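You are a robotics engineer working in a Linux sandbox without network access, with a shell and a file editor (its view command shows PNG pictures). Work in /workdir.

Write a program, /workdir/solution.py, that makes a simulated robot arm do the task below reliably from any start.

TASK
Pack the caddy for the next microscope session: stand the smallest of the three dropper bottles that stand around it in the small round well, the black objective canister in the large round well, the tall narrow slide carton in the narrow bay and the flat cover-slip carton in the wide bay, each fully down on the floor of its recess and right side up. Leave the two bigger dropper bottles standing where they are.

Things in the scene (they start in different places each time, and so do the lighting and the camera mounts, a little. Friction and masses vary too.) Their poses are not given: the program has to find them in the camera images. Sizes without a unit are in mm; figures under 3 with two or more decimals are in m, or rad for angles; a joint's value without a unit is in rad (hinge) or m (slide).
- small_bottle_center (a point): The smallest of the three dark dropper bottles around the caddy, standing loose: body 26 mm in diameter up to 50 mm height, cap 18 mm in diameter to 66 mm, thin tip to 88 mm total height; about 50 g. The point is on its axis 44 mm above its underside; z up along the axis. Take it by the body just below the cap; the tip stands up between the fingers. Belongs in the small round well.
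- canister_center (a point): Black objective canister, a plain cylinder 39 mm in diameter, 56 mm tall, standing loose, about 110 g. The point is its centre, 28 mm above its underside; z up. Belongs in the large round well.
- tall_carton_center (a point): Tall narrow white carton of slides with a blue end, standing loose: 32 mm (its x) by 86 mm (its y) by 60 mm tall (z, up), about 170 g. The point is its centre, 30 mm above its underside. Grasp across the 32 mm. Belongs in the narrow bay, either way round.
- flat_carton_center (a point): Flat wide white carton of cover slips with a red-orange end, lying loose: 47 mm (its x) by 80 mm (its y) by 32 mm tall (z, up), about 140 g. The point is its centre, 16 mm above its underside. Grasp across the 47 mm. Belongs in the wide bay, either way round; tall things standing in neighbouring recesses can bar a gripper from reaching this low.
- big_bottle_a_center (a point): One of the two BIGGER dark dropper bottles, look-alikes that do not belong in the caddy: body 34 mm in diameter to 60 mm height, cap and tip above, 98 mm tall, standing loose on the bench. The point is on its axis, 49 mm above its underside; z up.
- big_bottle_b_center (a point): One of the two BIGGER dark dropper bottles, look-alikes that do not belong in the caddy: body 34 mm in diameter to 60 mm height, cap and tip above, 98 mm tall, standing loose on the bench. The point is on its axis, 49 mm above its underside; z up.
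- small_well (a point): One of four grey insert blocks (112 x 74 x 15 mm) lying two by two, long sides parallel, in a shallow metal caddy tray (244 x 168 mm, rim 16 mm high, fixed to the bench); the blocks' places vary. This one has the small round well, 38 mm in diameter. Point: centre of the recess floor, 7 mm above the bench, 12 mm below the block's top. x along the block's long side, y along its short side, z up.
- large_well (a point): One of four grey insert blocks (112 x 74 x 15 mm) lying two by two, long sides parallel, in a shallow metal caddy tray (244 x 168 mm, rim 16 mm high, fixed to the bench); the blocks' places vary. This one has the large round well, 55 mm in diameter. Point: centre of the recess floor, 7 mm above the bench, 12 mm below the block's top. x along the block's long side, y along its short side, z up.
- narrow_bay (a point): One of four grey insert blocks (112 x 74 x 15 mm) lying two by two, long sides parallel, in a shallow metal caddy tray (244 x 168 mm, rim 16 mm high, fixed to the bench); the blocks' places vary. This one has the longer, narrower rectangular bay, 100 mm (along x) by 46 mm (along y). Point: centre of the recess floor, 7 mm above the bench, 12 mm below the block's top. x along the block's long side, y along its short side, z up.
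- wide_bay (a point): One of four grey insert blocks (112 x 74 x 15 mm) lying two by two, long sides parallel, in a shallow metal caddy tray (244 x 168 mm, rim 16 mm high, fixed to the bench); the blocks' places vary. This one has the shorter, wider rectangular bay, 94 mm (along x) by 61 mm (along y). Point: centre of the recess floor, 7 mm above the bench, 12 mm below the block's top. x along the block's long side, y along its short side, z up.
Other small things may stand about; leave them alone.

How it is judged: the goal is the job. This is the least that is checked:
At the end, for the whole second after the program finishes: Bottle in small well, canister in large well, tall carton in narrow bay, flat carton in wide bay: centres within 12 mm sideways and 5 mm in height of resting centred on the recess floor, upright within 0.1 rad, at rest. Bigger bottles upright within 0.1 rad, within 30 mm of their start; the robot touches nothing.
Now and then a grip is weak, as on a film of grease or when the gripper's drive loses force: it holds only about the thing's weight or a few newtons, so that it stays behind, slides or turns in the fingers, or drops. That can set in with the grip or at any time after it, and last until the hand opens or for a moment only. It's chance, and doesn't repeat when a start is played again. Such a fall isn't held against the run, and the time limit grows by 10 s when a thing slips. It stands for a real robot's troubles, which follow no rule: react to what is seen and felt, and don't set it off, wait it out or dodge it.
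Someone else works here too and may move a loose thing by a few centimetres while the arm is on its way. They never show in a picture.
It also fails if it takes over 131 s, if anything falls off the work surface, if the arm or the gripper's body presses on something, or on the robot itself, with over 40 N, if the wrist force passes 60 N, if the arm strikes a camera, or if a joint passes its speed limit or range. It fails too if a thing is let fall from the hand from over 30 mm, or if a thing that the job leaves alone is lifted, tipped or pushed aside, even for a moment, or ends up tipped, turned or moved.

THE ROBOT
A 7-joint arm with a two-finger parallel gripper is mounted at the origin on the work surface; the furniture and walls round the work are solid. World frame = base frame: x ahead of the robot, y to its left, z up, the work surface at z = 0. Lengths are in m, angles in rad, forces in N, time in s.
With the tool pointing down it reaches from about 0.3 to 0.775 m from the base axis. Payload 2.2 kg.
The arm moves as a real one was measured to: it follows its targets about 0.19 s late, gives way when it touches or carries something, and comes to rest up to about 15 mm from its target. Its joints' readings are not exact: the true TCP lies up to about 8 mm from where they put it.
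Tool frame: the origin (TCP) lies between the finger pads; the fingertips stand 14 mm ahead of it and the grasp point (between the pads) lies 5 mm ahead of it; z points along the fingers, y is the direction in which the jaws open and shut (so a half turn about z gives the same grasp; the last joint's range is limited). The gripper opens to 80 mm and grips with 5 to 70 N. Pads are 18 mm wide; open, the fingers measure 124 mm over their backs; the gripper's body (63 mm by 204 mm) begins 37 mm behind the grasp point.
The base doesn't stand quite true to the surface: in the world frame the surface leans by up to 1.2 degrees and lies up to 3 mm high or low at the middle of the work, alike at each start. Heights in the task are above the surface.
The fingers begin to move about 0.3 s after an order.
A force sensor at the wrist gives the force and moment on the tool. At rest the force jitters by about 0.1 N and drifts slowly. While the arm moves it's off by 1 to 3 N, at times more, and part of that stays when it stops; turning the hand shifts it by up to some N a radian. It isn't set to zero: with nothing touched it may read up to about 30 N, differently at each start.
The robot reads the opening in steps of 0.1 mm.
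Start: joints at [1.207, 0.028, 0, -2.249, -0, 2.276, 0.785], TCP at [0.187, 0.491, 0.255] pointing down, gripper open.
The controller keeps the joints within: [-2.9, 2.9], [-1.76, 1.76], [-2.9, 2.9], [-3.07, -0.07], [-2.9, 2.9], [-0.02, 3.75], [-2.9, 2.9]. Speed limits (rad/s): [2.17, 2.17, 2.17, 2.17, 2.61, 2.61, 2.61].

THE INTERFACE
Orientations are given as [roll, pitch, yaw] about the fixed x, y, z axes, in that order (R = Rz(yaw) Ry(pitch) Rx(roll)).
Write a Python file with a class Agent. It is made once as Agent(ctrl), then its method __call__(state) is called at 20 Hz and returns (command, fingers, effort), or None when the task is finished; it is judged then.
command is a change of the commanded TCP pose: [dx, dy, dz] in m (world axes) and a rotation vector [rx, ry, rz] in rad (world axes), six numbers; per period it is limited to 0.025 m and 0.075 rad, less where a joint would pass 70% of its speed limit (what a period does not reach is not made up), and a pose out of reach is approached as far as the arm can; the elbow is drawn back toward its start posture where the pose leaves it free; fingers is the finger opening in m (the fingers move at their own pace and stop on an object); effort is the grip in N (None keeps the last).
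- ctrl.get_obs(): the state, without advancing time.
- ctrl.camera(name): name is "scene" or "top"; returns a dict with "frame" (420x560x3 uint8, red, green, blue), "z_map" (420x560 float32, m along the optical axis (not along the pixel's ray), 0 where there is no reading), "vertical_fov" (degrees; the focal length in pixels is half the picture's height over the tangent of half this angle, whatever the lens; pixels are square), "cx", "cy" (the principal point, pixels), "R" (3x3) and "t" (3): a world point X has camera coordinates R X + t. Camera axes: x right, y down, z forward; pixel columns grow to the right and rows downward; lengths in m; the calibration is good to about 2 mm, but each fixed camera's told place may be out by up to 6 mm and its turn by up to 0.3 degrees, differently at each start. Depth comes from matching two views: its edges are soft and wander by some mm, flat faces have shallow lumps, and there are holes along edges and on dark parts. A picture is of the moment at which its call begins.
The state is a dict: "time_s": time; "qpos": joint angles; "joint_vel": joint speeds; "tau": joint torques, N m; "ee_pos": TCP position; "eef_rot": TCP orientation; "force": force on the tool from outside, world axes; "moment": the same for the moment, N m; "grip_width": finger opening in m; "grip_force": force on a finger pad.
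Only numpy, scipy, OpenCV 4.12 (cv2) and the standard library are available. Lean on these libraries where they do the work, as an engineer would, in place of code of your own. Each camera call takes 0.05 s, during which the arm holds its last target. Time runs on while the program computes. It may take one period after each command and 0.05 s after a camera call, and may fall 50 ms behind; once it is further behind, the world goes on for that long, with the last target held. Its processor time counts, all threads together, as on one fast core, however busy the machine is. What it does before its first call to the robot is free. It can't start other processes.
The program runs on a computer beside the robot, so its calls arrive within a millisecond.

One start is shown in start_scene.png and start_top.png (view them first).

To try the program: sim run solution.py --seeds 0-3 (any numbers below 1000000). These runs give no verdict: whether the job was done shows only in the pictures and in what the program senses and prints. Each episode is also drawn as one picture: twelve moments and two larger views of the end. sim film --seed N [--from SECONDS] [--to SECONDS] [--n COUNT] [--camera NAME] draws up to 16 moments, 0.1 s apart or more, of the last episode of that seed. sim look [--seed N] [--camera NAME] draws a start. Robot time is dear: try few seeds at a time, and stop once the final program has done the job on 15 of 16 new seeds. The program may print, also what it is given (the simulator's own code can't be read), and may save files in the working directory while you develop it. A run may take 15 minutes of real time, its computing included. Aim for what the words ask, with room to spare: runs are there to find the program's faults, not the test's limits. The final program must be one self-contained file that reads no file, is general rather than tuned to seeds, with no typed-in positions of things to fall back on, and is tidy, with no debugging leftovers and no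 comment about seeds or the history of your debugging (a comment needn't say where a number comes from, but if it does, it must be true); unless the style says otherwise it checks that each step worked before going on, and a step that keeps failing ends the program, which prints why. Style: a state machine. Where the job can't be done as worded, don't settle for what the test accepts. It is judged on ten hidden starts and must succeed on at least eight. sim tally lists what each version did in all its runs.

```bash
cd /workdir; ls -la; sim --help; nproc; python3 -V
```

View /workdir/start_scene.png

View /workdir/start_top.png

```text
total 520
drwxr-xr-x  3 agent agent   4096 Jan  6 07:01 .
drwxr-xr-x 23 root  root    4096 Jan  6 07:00 ..
drwxr-xr-x  2 agent agent   4096 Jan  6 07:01 pics
-rw-r--r--  1 agent agent 265925 Jan  1  1970 start_scene.png
-rw-r--r--  1 agent agent 251083 Jan  1  1970 start_top.png
usage: sim [-h] {run,look,film,tally} ...

positional arguments:
  {run,look,film,tally}

options:
  -h, --help            show this help message and exit
4
Python 3.13.15
```

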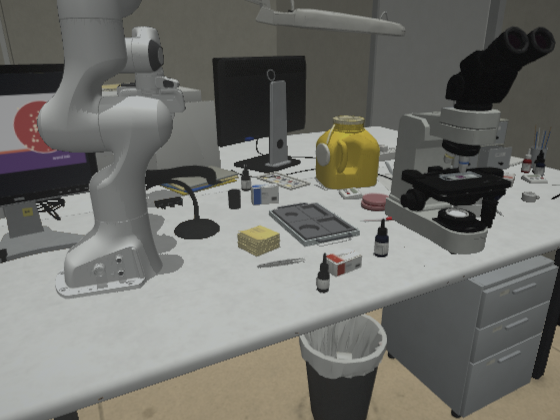

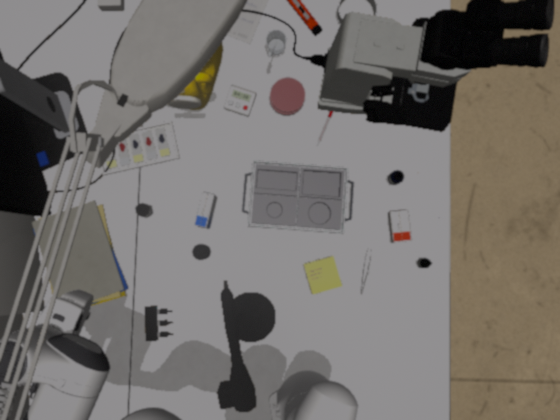

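```bash
cd /workdir; sim run --help; sim look --help; sim film --help; ls pics; python3 -c "import matplotlib; print(matplotlib.__version__)"; python3 -c "import scipy,numpy,cv2; print(scipy.__version__,numpy.__version__,cv2.__version__)"
mkdir -p data; cat > grab.py <<'E'
import numpy as np, pickle, time, os
class Agent:
    def __init__(s,ctrl):
        s.c=ctrl
    def __call__(s,st):
        d={'st':st,'top':[s.c.camera('top') for _ in range(4)],'scene':[s.c.camera('scene') for _ in range(4)]}
        n=len(os.listdir('data'))
        pickle.dump(d,open('data/g%d.pkl'%time.time_ns(),'wb'))
        print(st)
        for k in ('top','scene'):
            c=d[k][0]; print(k,c['vertical_fov'],c['cx'],c['cy'],-np.array(c['R']).T@c['t'],c['R'])
        return None
E
sim run grab.py --seeds 0-1; ls data pics
```

```text
usage: sim run [-h] [--seeds SEEDS] [--film] program

positional arguments:
  program

options:
  -h, --help     show this help message and exit
  --seeds SEEDS
  --film
usage: sim look [-h] [--seed SEED] [--camera CAMERA]

options:
  -h, --help       show this help message and exit
  --seed SEED
  --camera CAMERA
usage: sim film [-h] [--seed SEED] [--from START] [--to STOP] [--n N]
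                [--camera CAMERA]

options:
  -h, --help       show this help message and exit
  --seed SEED
  --from START
  --to STOP
  --n N
  --camera CAMERA
1.16.1 2.3.5 4.12.0
seed 0: ran (1.7 s)
  peaks (forces smoothed over 0.04 s; joint_speed as a share of its limit): {'wrist_N': 0.05, 'joint_speed': 0.0}
  printed:
    {'time_s': 0.0, 'qpos': array([ 1.20685280e+00,  2.68349360e-02,  9.85594692e-05, -2.24809235e+00,
           -2.12466665e-07,  2.27645921e+00,  7.85405764e-01]), 'joint_vel': array([-6.21234512e-04, -2.35997933e-04, -2.52963579e-04, -3.00899699e-04,
            5.63944846e-04,  5.69083740e-04, -6.32466988e-05]), 'tau': array([ 1.93781963e-01, -2.89481863e+01,  2.67678863e-01,  2.06833758e+01,
            4.68191137e-01,  2.21596146e+00,  1.45972563e-02]), 'ee_pos': array([0.18695519, 0.49095556, 0.25549632]), 'eef_rot': array([-3.14159016e+00, -1.53192961e-03,  1.20694270e+00]), 'force': array([  5.93495794,  11.53417365, -19.32785342]), 'moment': array([ 0.27945497, -0.36653718, -0.13584781]), 'grip_force': 0.0, 'grip_width': 0.080475}
    top 41.651152495109834 283.0546174022823 204.84856714046708 [0.36344303 0.08214692 1.37677025] [[ 0.00267019 -0.99999531  0.00150017]
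     [-0.99684196 -0.00278083 -0.07936223]
     [ 0.07936603 -0.00128352 -0.99684471]]
    scene 52.12082842090999 290.36968769133136 207.0595217605429 [-0.08262132 -0.96568523  0.45200319] [[ 0.88414294 -0.46664307 -0.02314114]
     [-0.16803594 -0.27137904 -0.94769053]
     [ 0.4359532   0.84178243 -0.31835066]]
seed 1: ran (1.82 s, 0.12 s of it while the program computed)
  peaks (forces smoothed over 0.04 s; joint_speed as a share of its limit): {'wrist_N': 0.05, 'joint_speed': 0.0}
  printed:
    {'time_s': 0.0, 'qpos': array([ 1.20685640e+00,  2.68382375e-02,  9.35354773e-05, -2.24809593e+00,
            8.05192384e-07,  2.27646874e+00,  7.85398643e-01]), 'joint_vel': array([-5.18670235e-04,  2.44786089e-05,  1.08518662e-03,  3.05865535e-04,
            6.51986712e-04,  3.66950690e-05,  1.37695415e-04]), 'tau': array([ 1.99641961e-01, -2.89045824e+01,  2.88640874e-01,  2.07352814e+01,
            5.07032987e-01,  2.23270844e+00,  1.39145356e-02]), 'ee_pos': array([0.18695591, 0.49095561, 0.25549387]), 'eef_rot': array([-3.14158953e+00, -1.53457100e-03,  1.20694774e+00]), 'force': array([  1.75276734, -10.90518352,  -4.98150173]), 'moment': array([-0.11916701,  0.02697568, -0.12603707]), 'grip_force': 0.0, 'grip_width': 0.080475}
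    top 41.651152495109834 283.0546174022823 204.84856714046708 [0.36325609 0.07145676 1.37228377] [[-0.01934628 -0.99979835  0.00538393]
     [-0.99830935  0.0190217  -0.05492381]
     [ 0.05481032 -0.00643739 -0.99847603]]
    scene 52.12082842090999 290.36968769133136 207.0595217605429 [-0.06647269 -0.94730066  0.4548068 ] [[ 0.88327033 -0.4688394   0.00481096]
     [-0.14688286 -0.28643533 -0.94677359]
     [ 0.44526279  0.83555037 -0.3218643 ]]
2 run
data:
g1799218933039542745.pkl
g1799218933973197791.pkl

pics:
Traceback (most recent call last):
  File "<string>", line 1, in <module>
    import matplotlib; print(matplotlib.__version__)
    ^^^^^^^^^^^^^^^^^
ModuleNotFoundError: No module named 'matplotlib'
```

```bash
cd /workdir; sim run grab.py --seeds 2-15 | grep -E "^seed"; i=0; for f in $(ls data/g*.pkl | sort); do mv $f data/s$i.pkl; i=$((i+1)); done; ls data pics
cat > v.py <<'E'
import pickle,numpy as np,cv2
D=[pickle.load(open(f'data/s{i}.pkl','rb')) for i in range(16)]
for k,(y0,y1,x0,x1) in (('top',(70,370,120,500)),('scene',(110,340,150,470))):
  for h in range(2):
    ims=[cv2.resize(d[k][0]['frame'][y0:y1,x0:x1,::-1],None,fx=1.3,fy=1.3,interpolation=cv2.INTER_CUBIC) for d in D[h*8:h*8+8]]
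    cv2.imwrite(f'pics/{k}{h}.png',np.vstack([np.hstack(ims[i*4:i*4+4]) for i in range(2)]))
E
python3 v.py
```

View /workdir/pics/top0.png

View /workdir/pics/top1.png

View /workdir/pics/scene0.png

```text
seed 2: ran (1.75 s, 0.05 s of it while the program computed)
seed 3: ran (1.7 s)
seed 4: ran (1.7 s)
seed 5: ran (1.7 s)
seed 6: ran (1.7 s)
seed 7: ran (1.7 s)
seed 8: ran (1.97 s, 0.28 s of it while the program computed)
seed 9: ran (1.76 s, 0.06 s of it while the program computed)
seed 10: ran (1.78 s, 0.08 s of it while the program computed)
seed 11: ran (1.7 s)
seed 12: ran (1.99 s, 0.29 s of it while the program computed)
seed 13: ran (1.96 s, 0.26 s of it while the program computed)
seed 14: ran (1.7 s)
seed 15: ran (1.7 s)
data:
s0.pkl
s1.pkl
s10.pkl
s11.pkl
s12.pkl
s13.pkl
s14.pkl
s15.pkl
s2.pkl
s3.pkl
s4.pkl
s5.pkl
s6.pkl
s7.pkl
s8.pkl
s9.pkl

pics:
```

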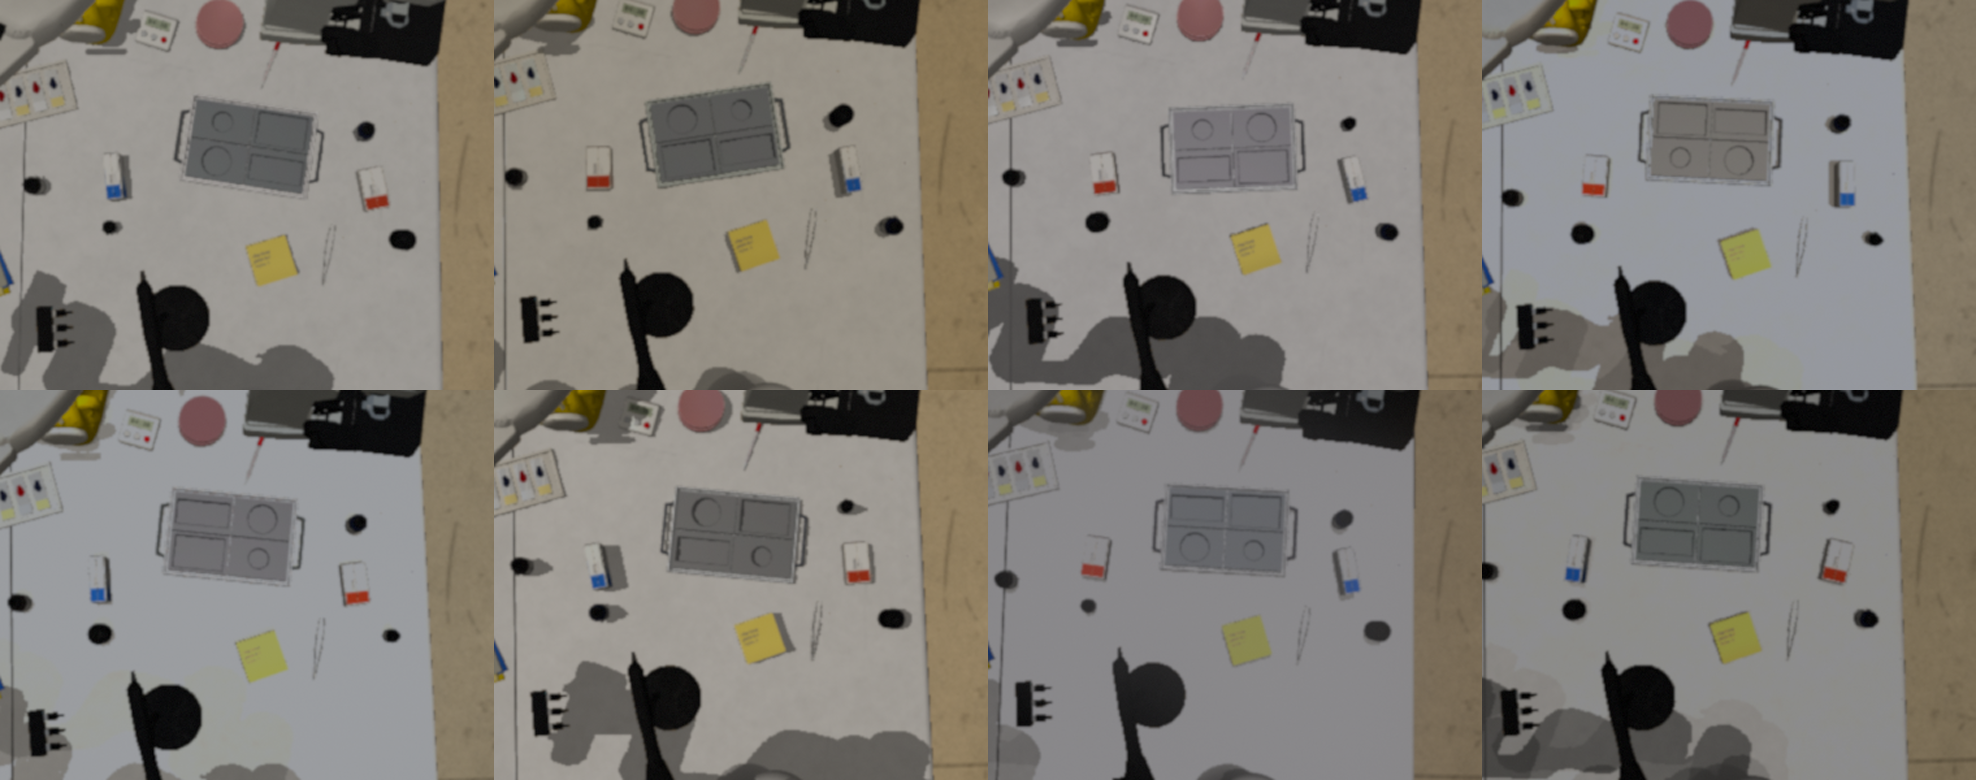

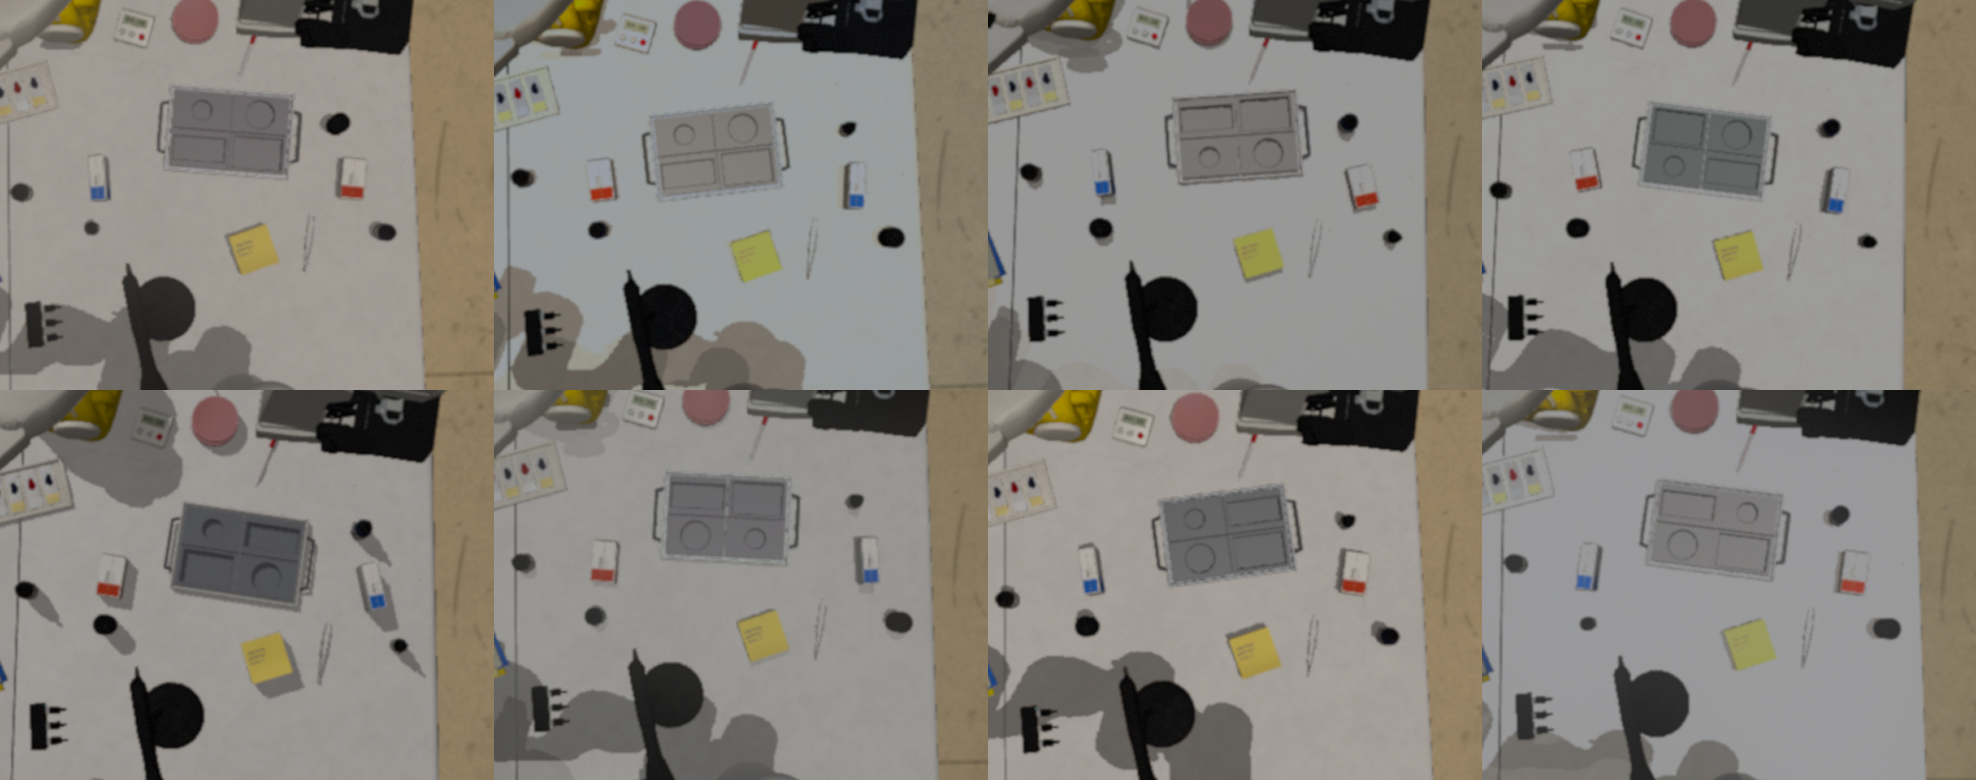

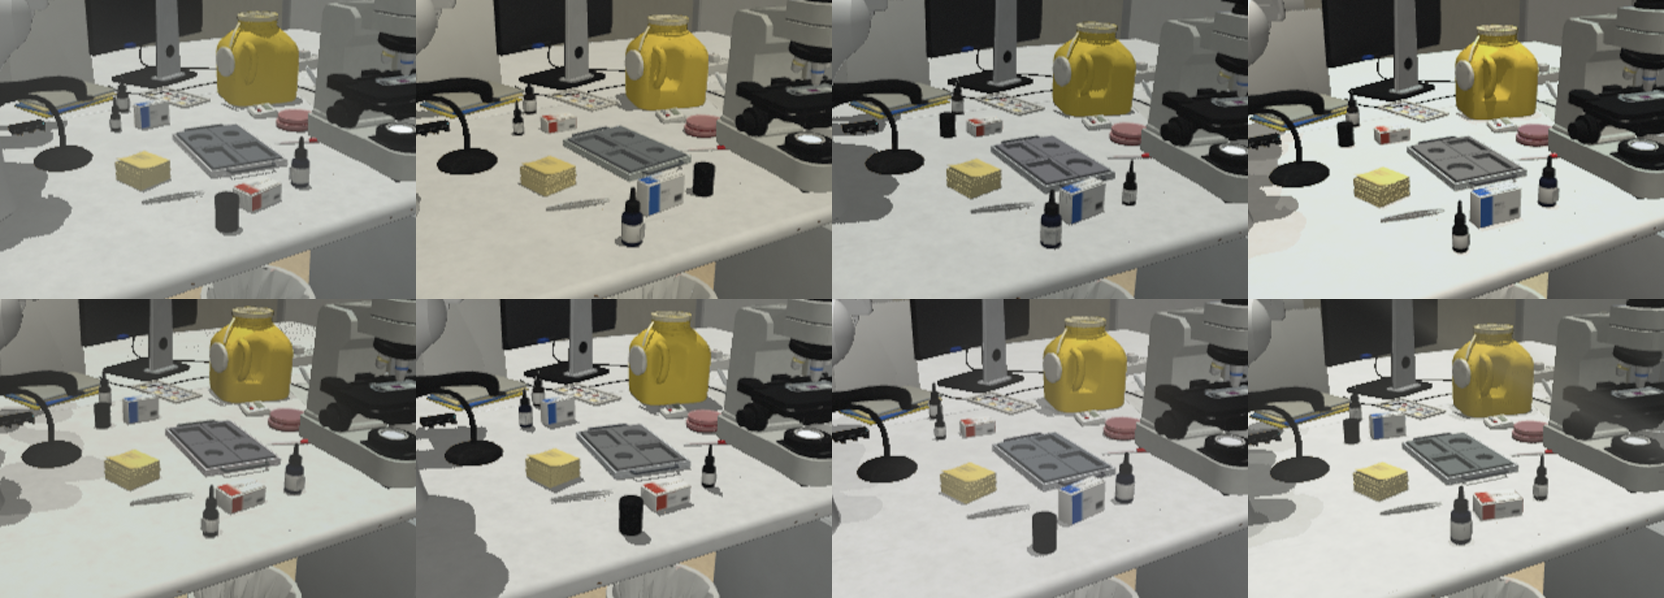

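```bash
cd /workdir; cat > u.py <<'E'
import pickle,numpy as np,cv2
def load(i): return pickle.load(open(f'data/s{i}.pkl','rb'))
def cloud(c,z=None):
    if z is None: z=c['z_map']
    f=210/np.tan(np.radians(c['vertical_fov'])/2)
    u,v=np.meshgrid(np.arange(560),np.arange(420))
    P=np.stack([(u-c['cx'])/f*z,(v-c['cy'])/f*z,z],-1)
    return (P-c['t'])@np.array(c['R'])
def col(h,lo,hi,valid):
    im=cv2.applyColorMap((np.clip((h-lo)/(hi-lo),0,1)*255).astype(np.uint8),cv2.COLORMAP_TURBO); im[~valid]=255; return im
E
cat > v.py <<'E'
from u import *
rows=[]
for s in (0,6):
    d=load(s); c=d['top'][0]
    Z=np.array([c['z_map'] for c in d['top']]); 
    ok=(Z>0).all(0); print('temporal sd',np.median(Z.std(0)[ok]), 'rgb',np.array([c['frame'] for c in d['top']]).std(0).mean())
    P=cloud(c); sl=np.s_[130:300,120:450]
    zm=Z.sum(0)/np.maximum((Z>0).sum(0),1); Pm=cloud(c,zm)
    r=lambda a:cv2.resize(a[sl],None,fx=3,fy=3,interpolation=cv2.INTER_NEAREST)
    rows.append(np.vstack([r(c['frame'][...,::-1]),r(col(P[...,2],-.015,.07,c['z_map']>0)),r(col(Pm[...,2],-.015,.03,zm>0))]))
cv2.imwrite('pics/a.png',np.hstack(rows))
d=load(0);c=d['top'][0];P=cloud(c)
c2=d['scene'][0];P2=cloud(c2)
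im=np.hstack([col(P[...,2],-.02,.5,c['z_map']>0),col(P2[...,2],-.02,.12,c2['z_map']>0)])
cv2.imwrite('pics/b.png',cv2.resize(im,None,fx=1.7,fy=1.7,interpolation=cv2.INTER_NEAREST))
E
python3 v.py
```

View /workdir/pics/a.png

View /workdir/pics/b.png

```text
temporal sd 0.0026792758 rgb 0.4055783268918585
temporal sd 0.0028027133 rgb 0.41736447902225965
```

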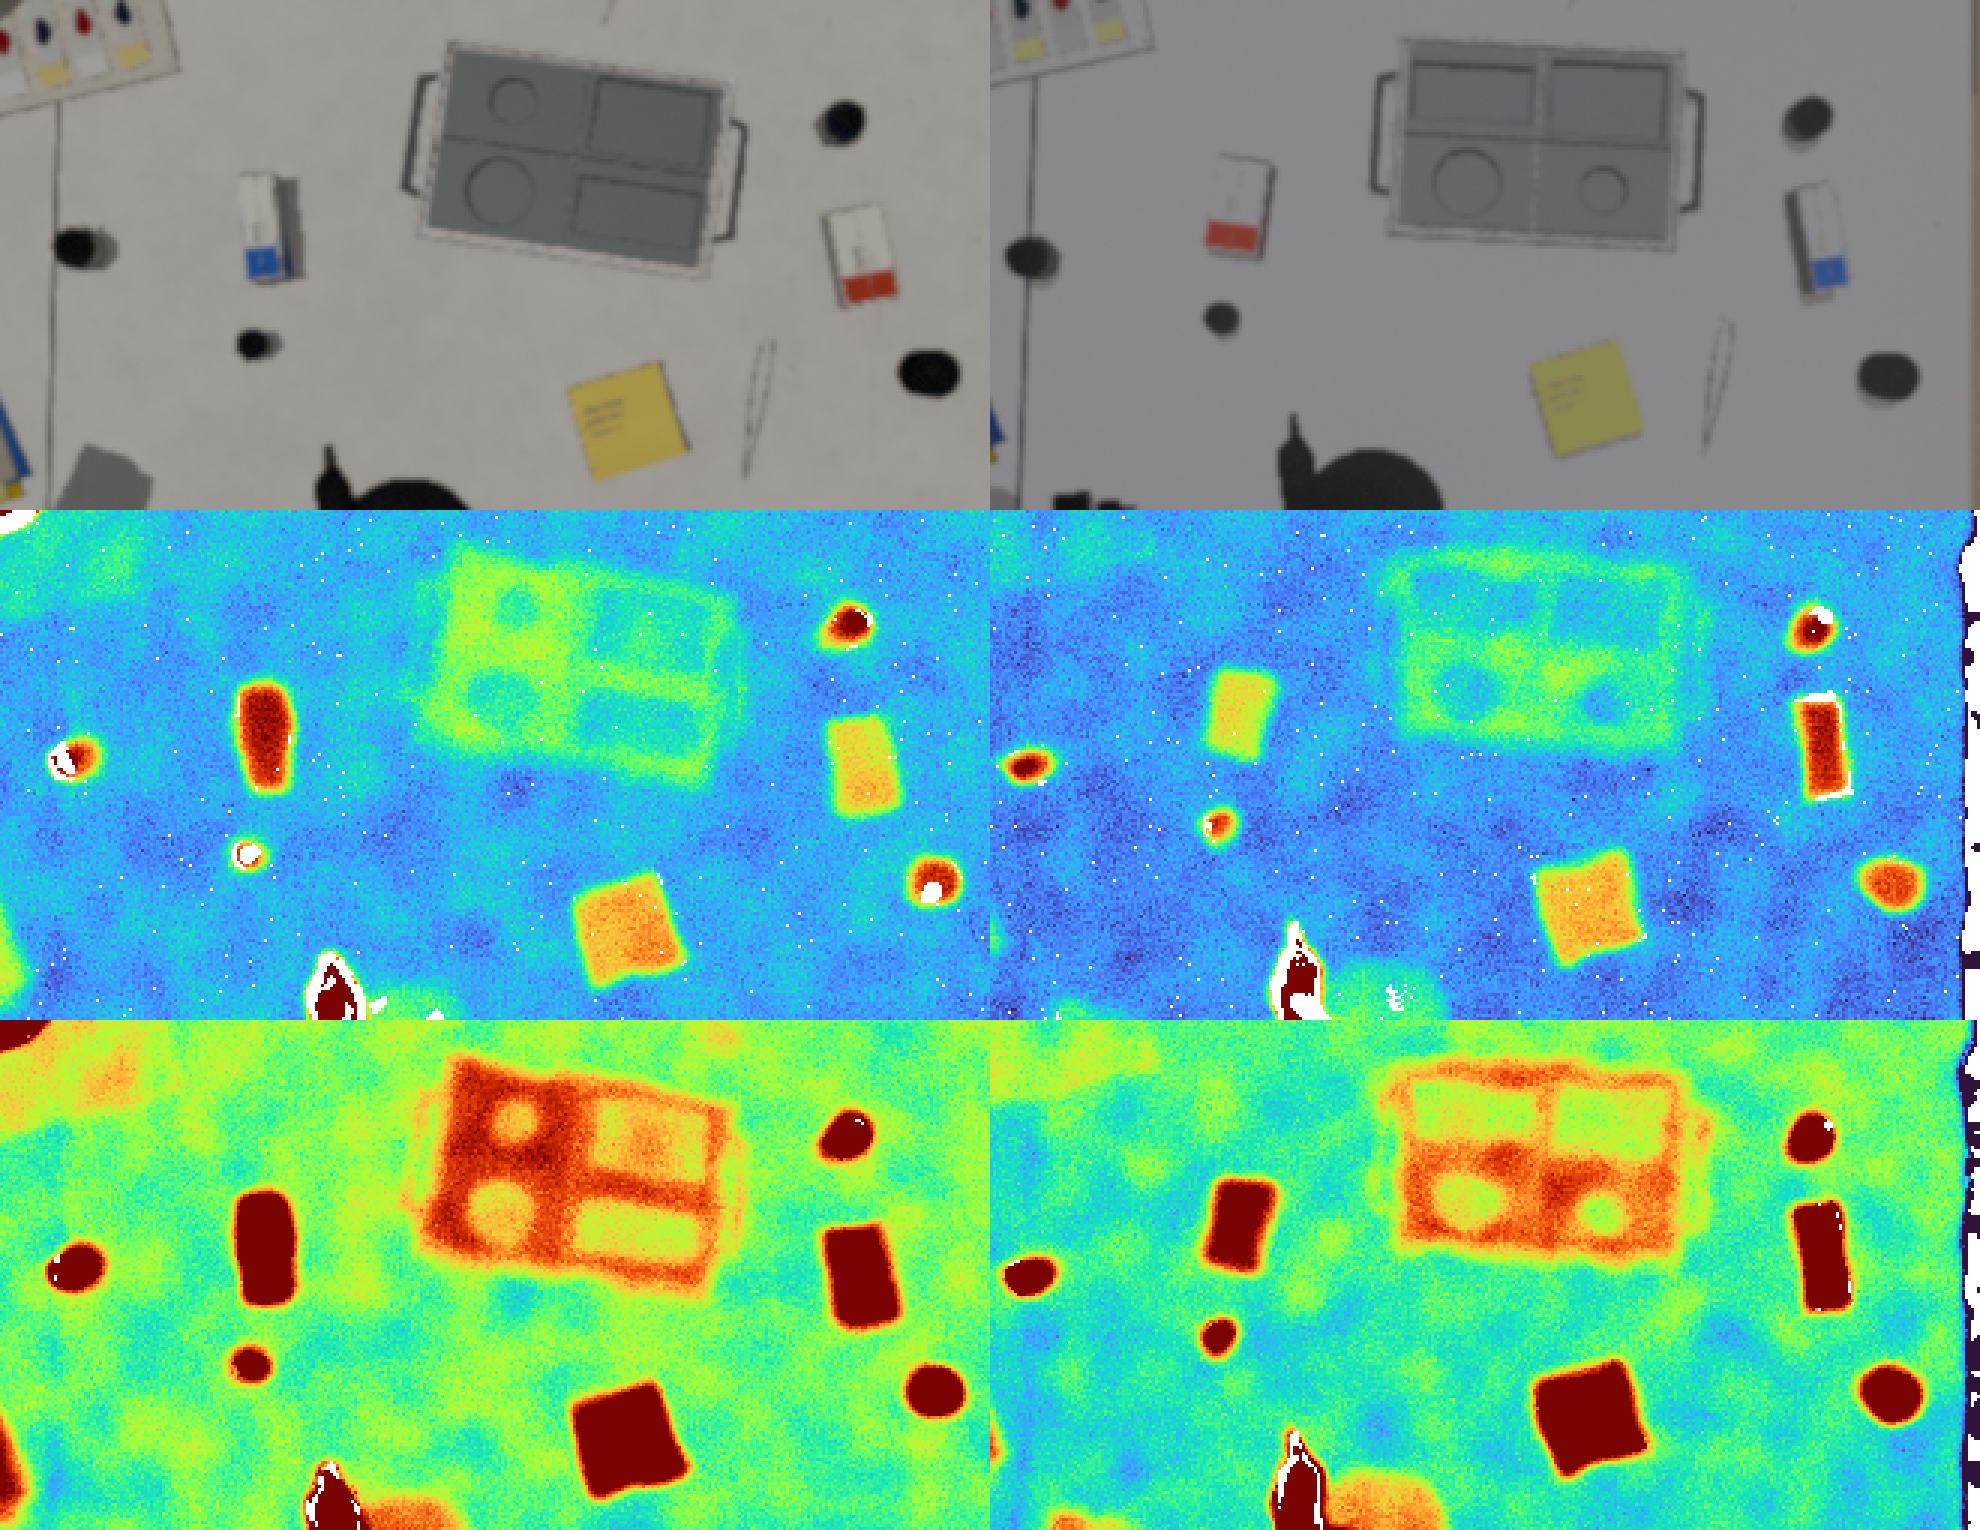

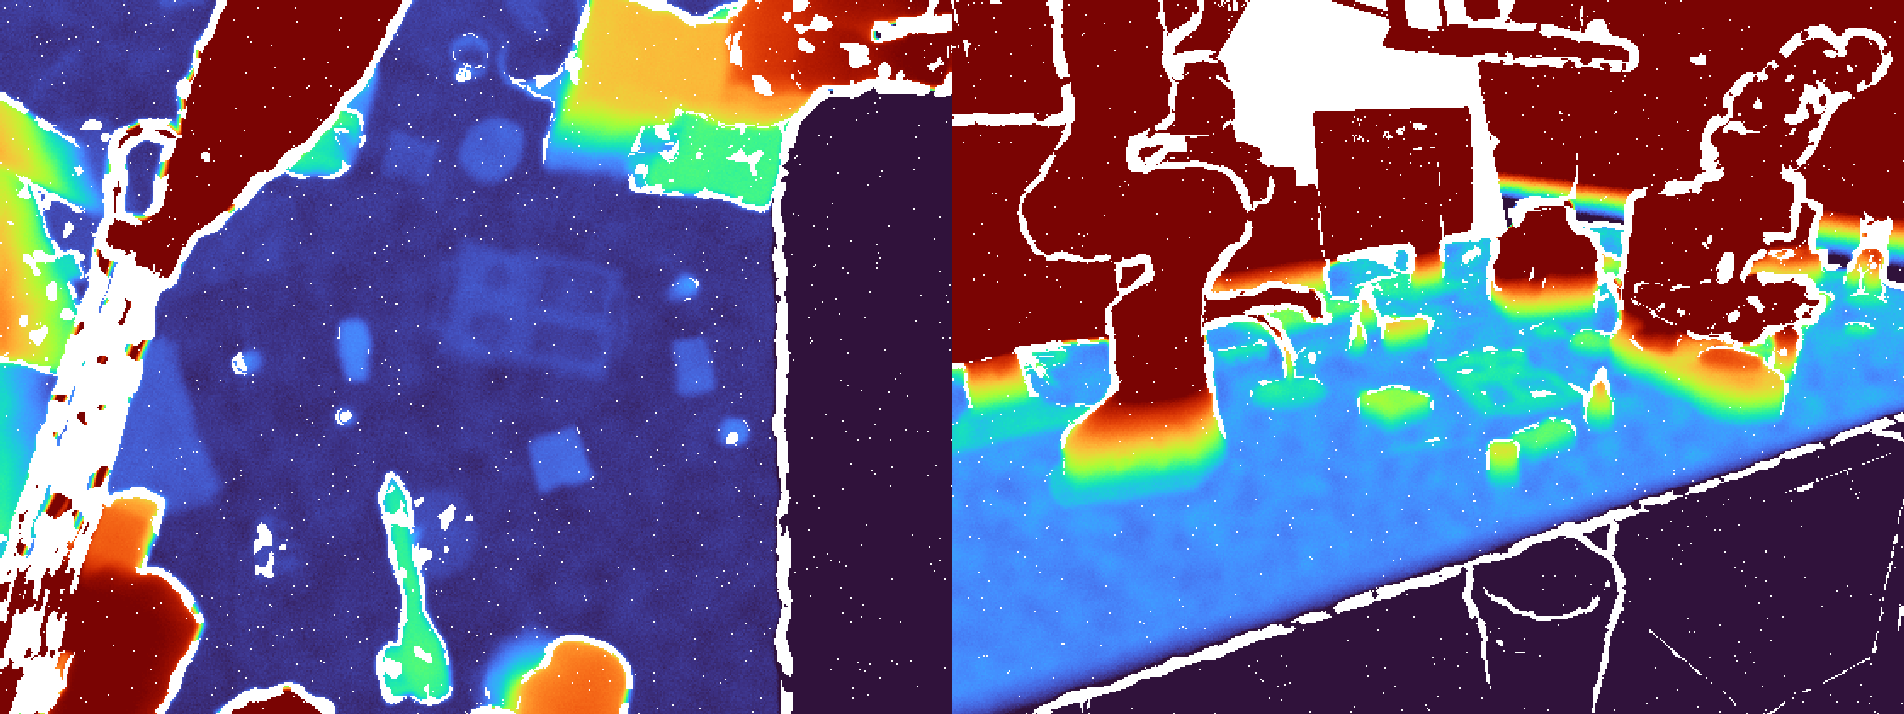

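```bash
cd /workdir; cat > v.py <<'E'
from u import *
d=load(0)
H=np.full((200,280),-1.)
for k in ('top','scene'):
  for c in d[k]:
    P=cloud(c)[c['z_map']>0]
    i=((0.95-P[:,0])/.005).astype(int); j=((0.75-P[:,1])/.005).astype(int)
    m=(i>=0)&(i<200)&(j>=0)&(j<280)&(P[:,2]<1)
    np.maximum.at(H,(i[m],j[m]),P[m,2])
im=cv2.resize(col(H,0,.8,H>-.05),None,fx=5,fy=5,interpolation=cv2.INTER_NEAREST)
for x in np.arange(0,1,.1): cv2.putText(im,'%.1f'%x,(0,int((.95-x)*1000)),0,.5,(0,0,255)); cv2.line(im,(0,int((.95-x)*1000)),(1400,int((.95-x)*1000)),(128,128,128))
for y in np.arange(-.6,.8,.1): cv2.putText(im,'%.1f'%y,(int((.75-y)*1000),990),0,.5,(0,0,255)); cv2.line(im,(int((.75-y)*1000),0),(int((.75-y)*1000),1000),(128,128,128))
for i in range(5,200,10):
  for j in range(5,280,10):
    h=H[i-5:i+5,j-5:j+5].max()
    if h>.05: cv2.putText(im,'%d'%(h*100),(j*5-10,i*5+5),0,.45,(255,255,255) if h<.15 or h>.6 else (0,0,0))
cv2.imwrite('pics/a.png',im)
for s in range(16):
  d=load(s);o=[]
  for k in ('top','scene'):
    c=d[k][0];P=cloud(c)[c['z_map']>0]; P=P[(P[:,0]>.15)&(P[:,0]<.7)&(abs(P[:,1]-.05)<.35)&(abs(P[:,2])<.02)]
    A=np.c_[P[:,0]-.5,P[:,1],np.ones(len(P))];m=np.ones(len(P),bool)
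    for t in (.01,.006,.006,.006,.006): w=np.linalg.lstsq(A[m],P[m,2])[0]; m=abs(A@w-P[:,2])<t
    o.append(np.round(w*1000,1))
  print(s,o)
ims=[]
for s in (1,3,6):
  d=load(s); ims.append(np.hstack([cv2.resize(d['scene'][0]['frame'][150:310,200:420,::-1],None,fx=4,fy=4,interpolation=cv2.INTER_CUBIC),cv2.resize(d['top'][0]['frame'][130:290,180:450,::-1],None,fx=4,fy=4,interpolation=cv2.INTER_CUBIC)]))
cv2.imwrite('pics/b.png',np.vstack(ims))
E
python3 v.py
```

View /workdir/pics/a.png

View /workdir/pics/b.png

```text
0 [array([7.2, 0.7, 5.5]), array([7.7, 6.4, 9.9])]
1 [array([ 9.2,  4.2, -1.4]), array([ 8.7,  4.9, -1.3])]
2 [array([ 6.7, -3. ,  3.3]), array([ 8. , -2.6, -1.9])]
3 [array([9.3, 0.2, 3. ]), array([9.7, 0.8, 0.6])]
4 [array([ 5.3,  0.8, -0.8]), array([ 4.4, -2.5,  5.8])]
5 [array([12.4,  2.4,  9.4]), array([11.2,  6.1,  2. ])]
6 [array([12.2, -1.2,  3.3]), array([9.7, 0.7, 5.4])]
7 [array([14.4,  2.2,  8.5]), array([ 7.3,  3.3, -0. ])]
8 [array([11. ,  6.3,  4.5]), array([11.5,  2.8,  8. ])]
9 [array([5.9, 1.3, 1.1]), array([11.6, -1.4,  2.8])]
10 [array([ 8.5,  1.5, -5.7]), array([12.7,  4.4,  7.4])]
11 [array([10.6,  2.7,  6.5]), array([10.4, -0.4, -1.4])]
12 [array([ 6. , -1.9,  4. ]), array([ 7.5,  1.8, -3.1])]
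13 [array([12.7,  1.3,  8.9]), array([ 9.5, -1.2,  2.8])]
14 [array([ 8.2, -0.1,  1.5]), array([10. ,  0.9,  6. ])]
15 [array([5.1, 4.3, 4.1]), array([8.2, 2.9, 2. ])]
```

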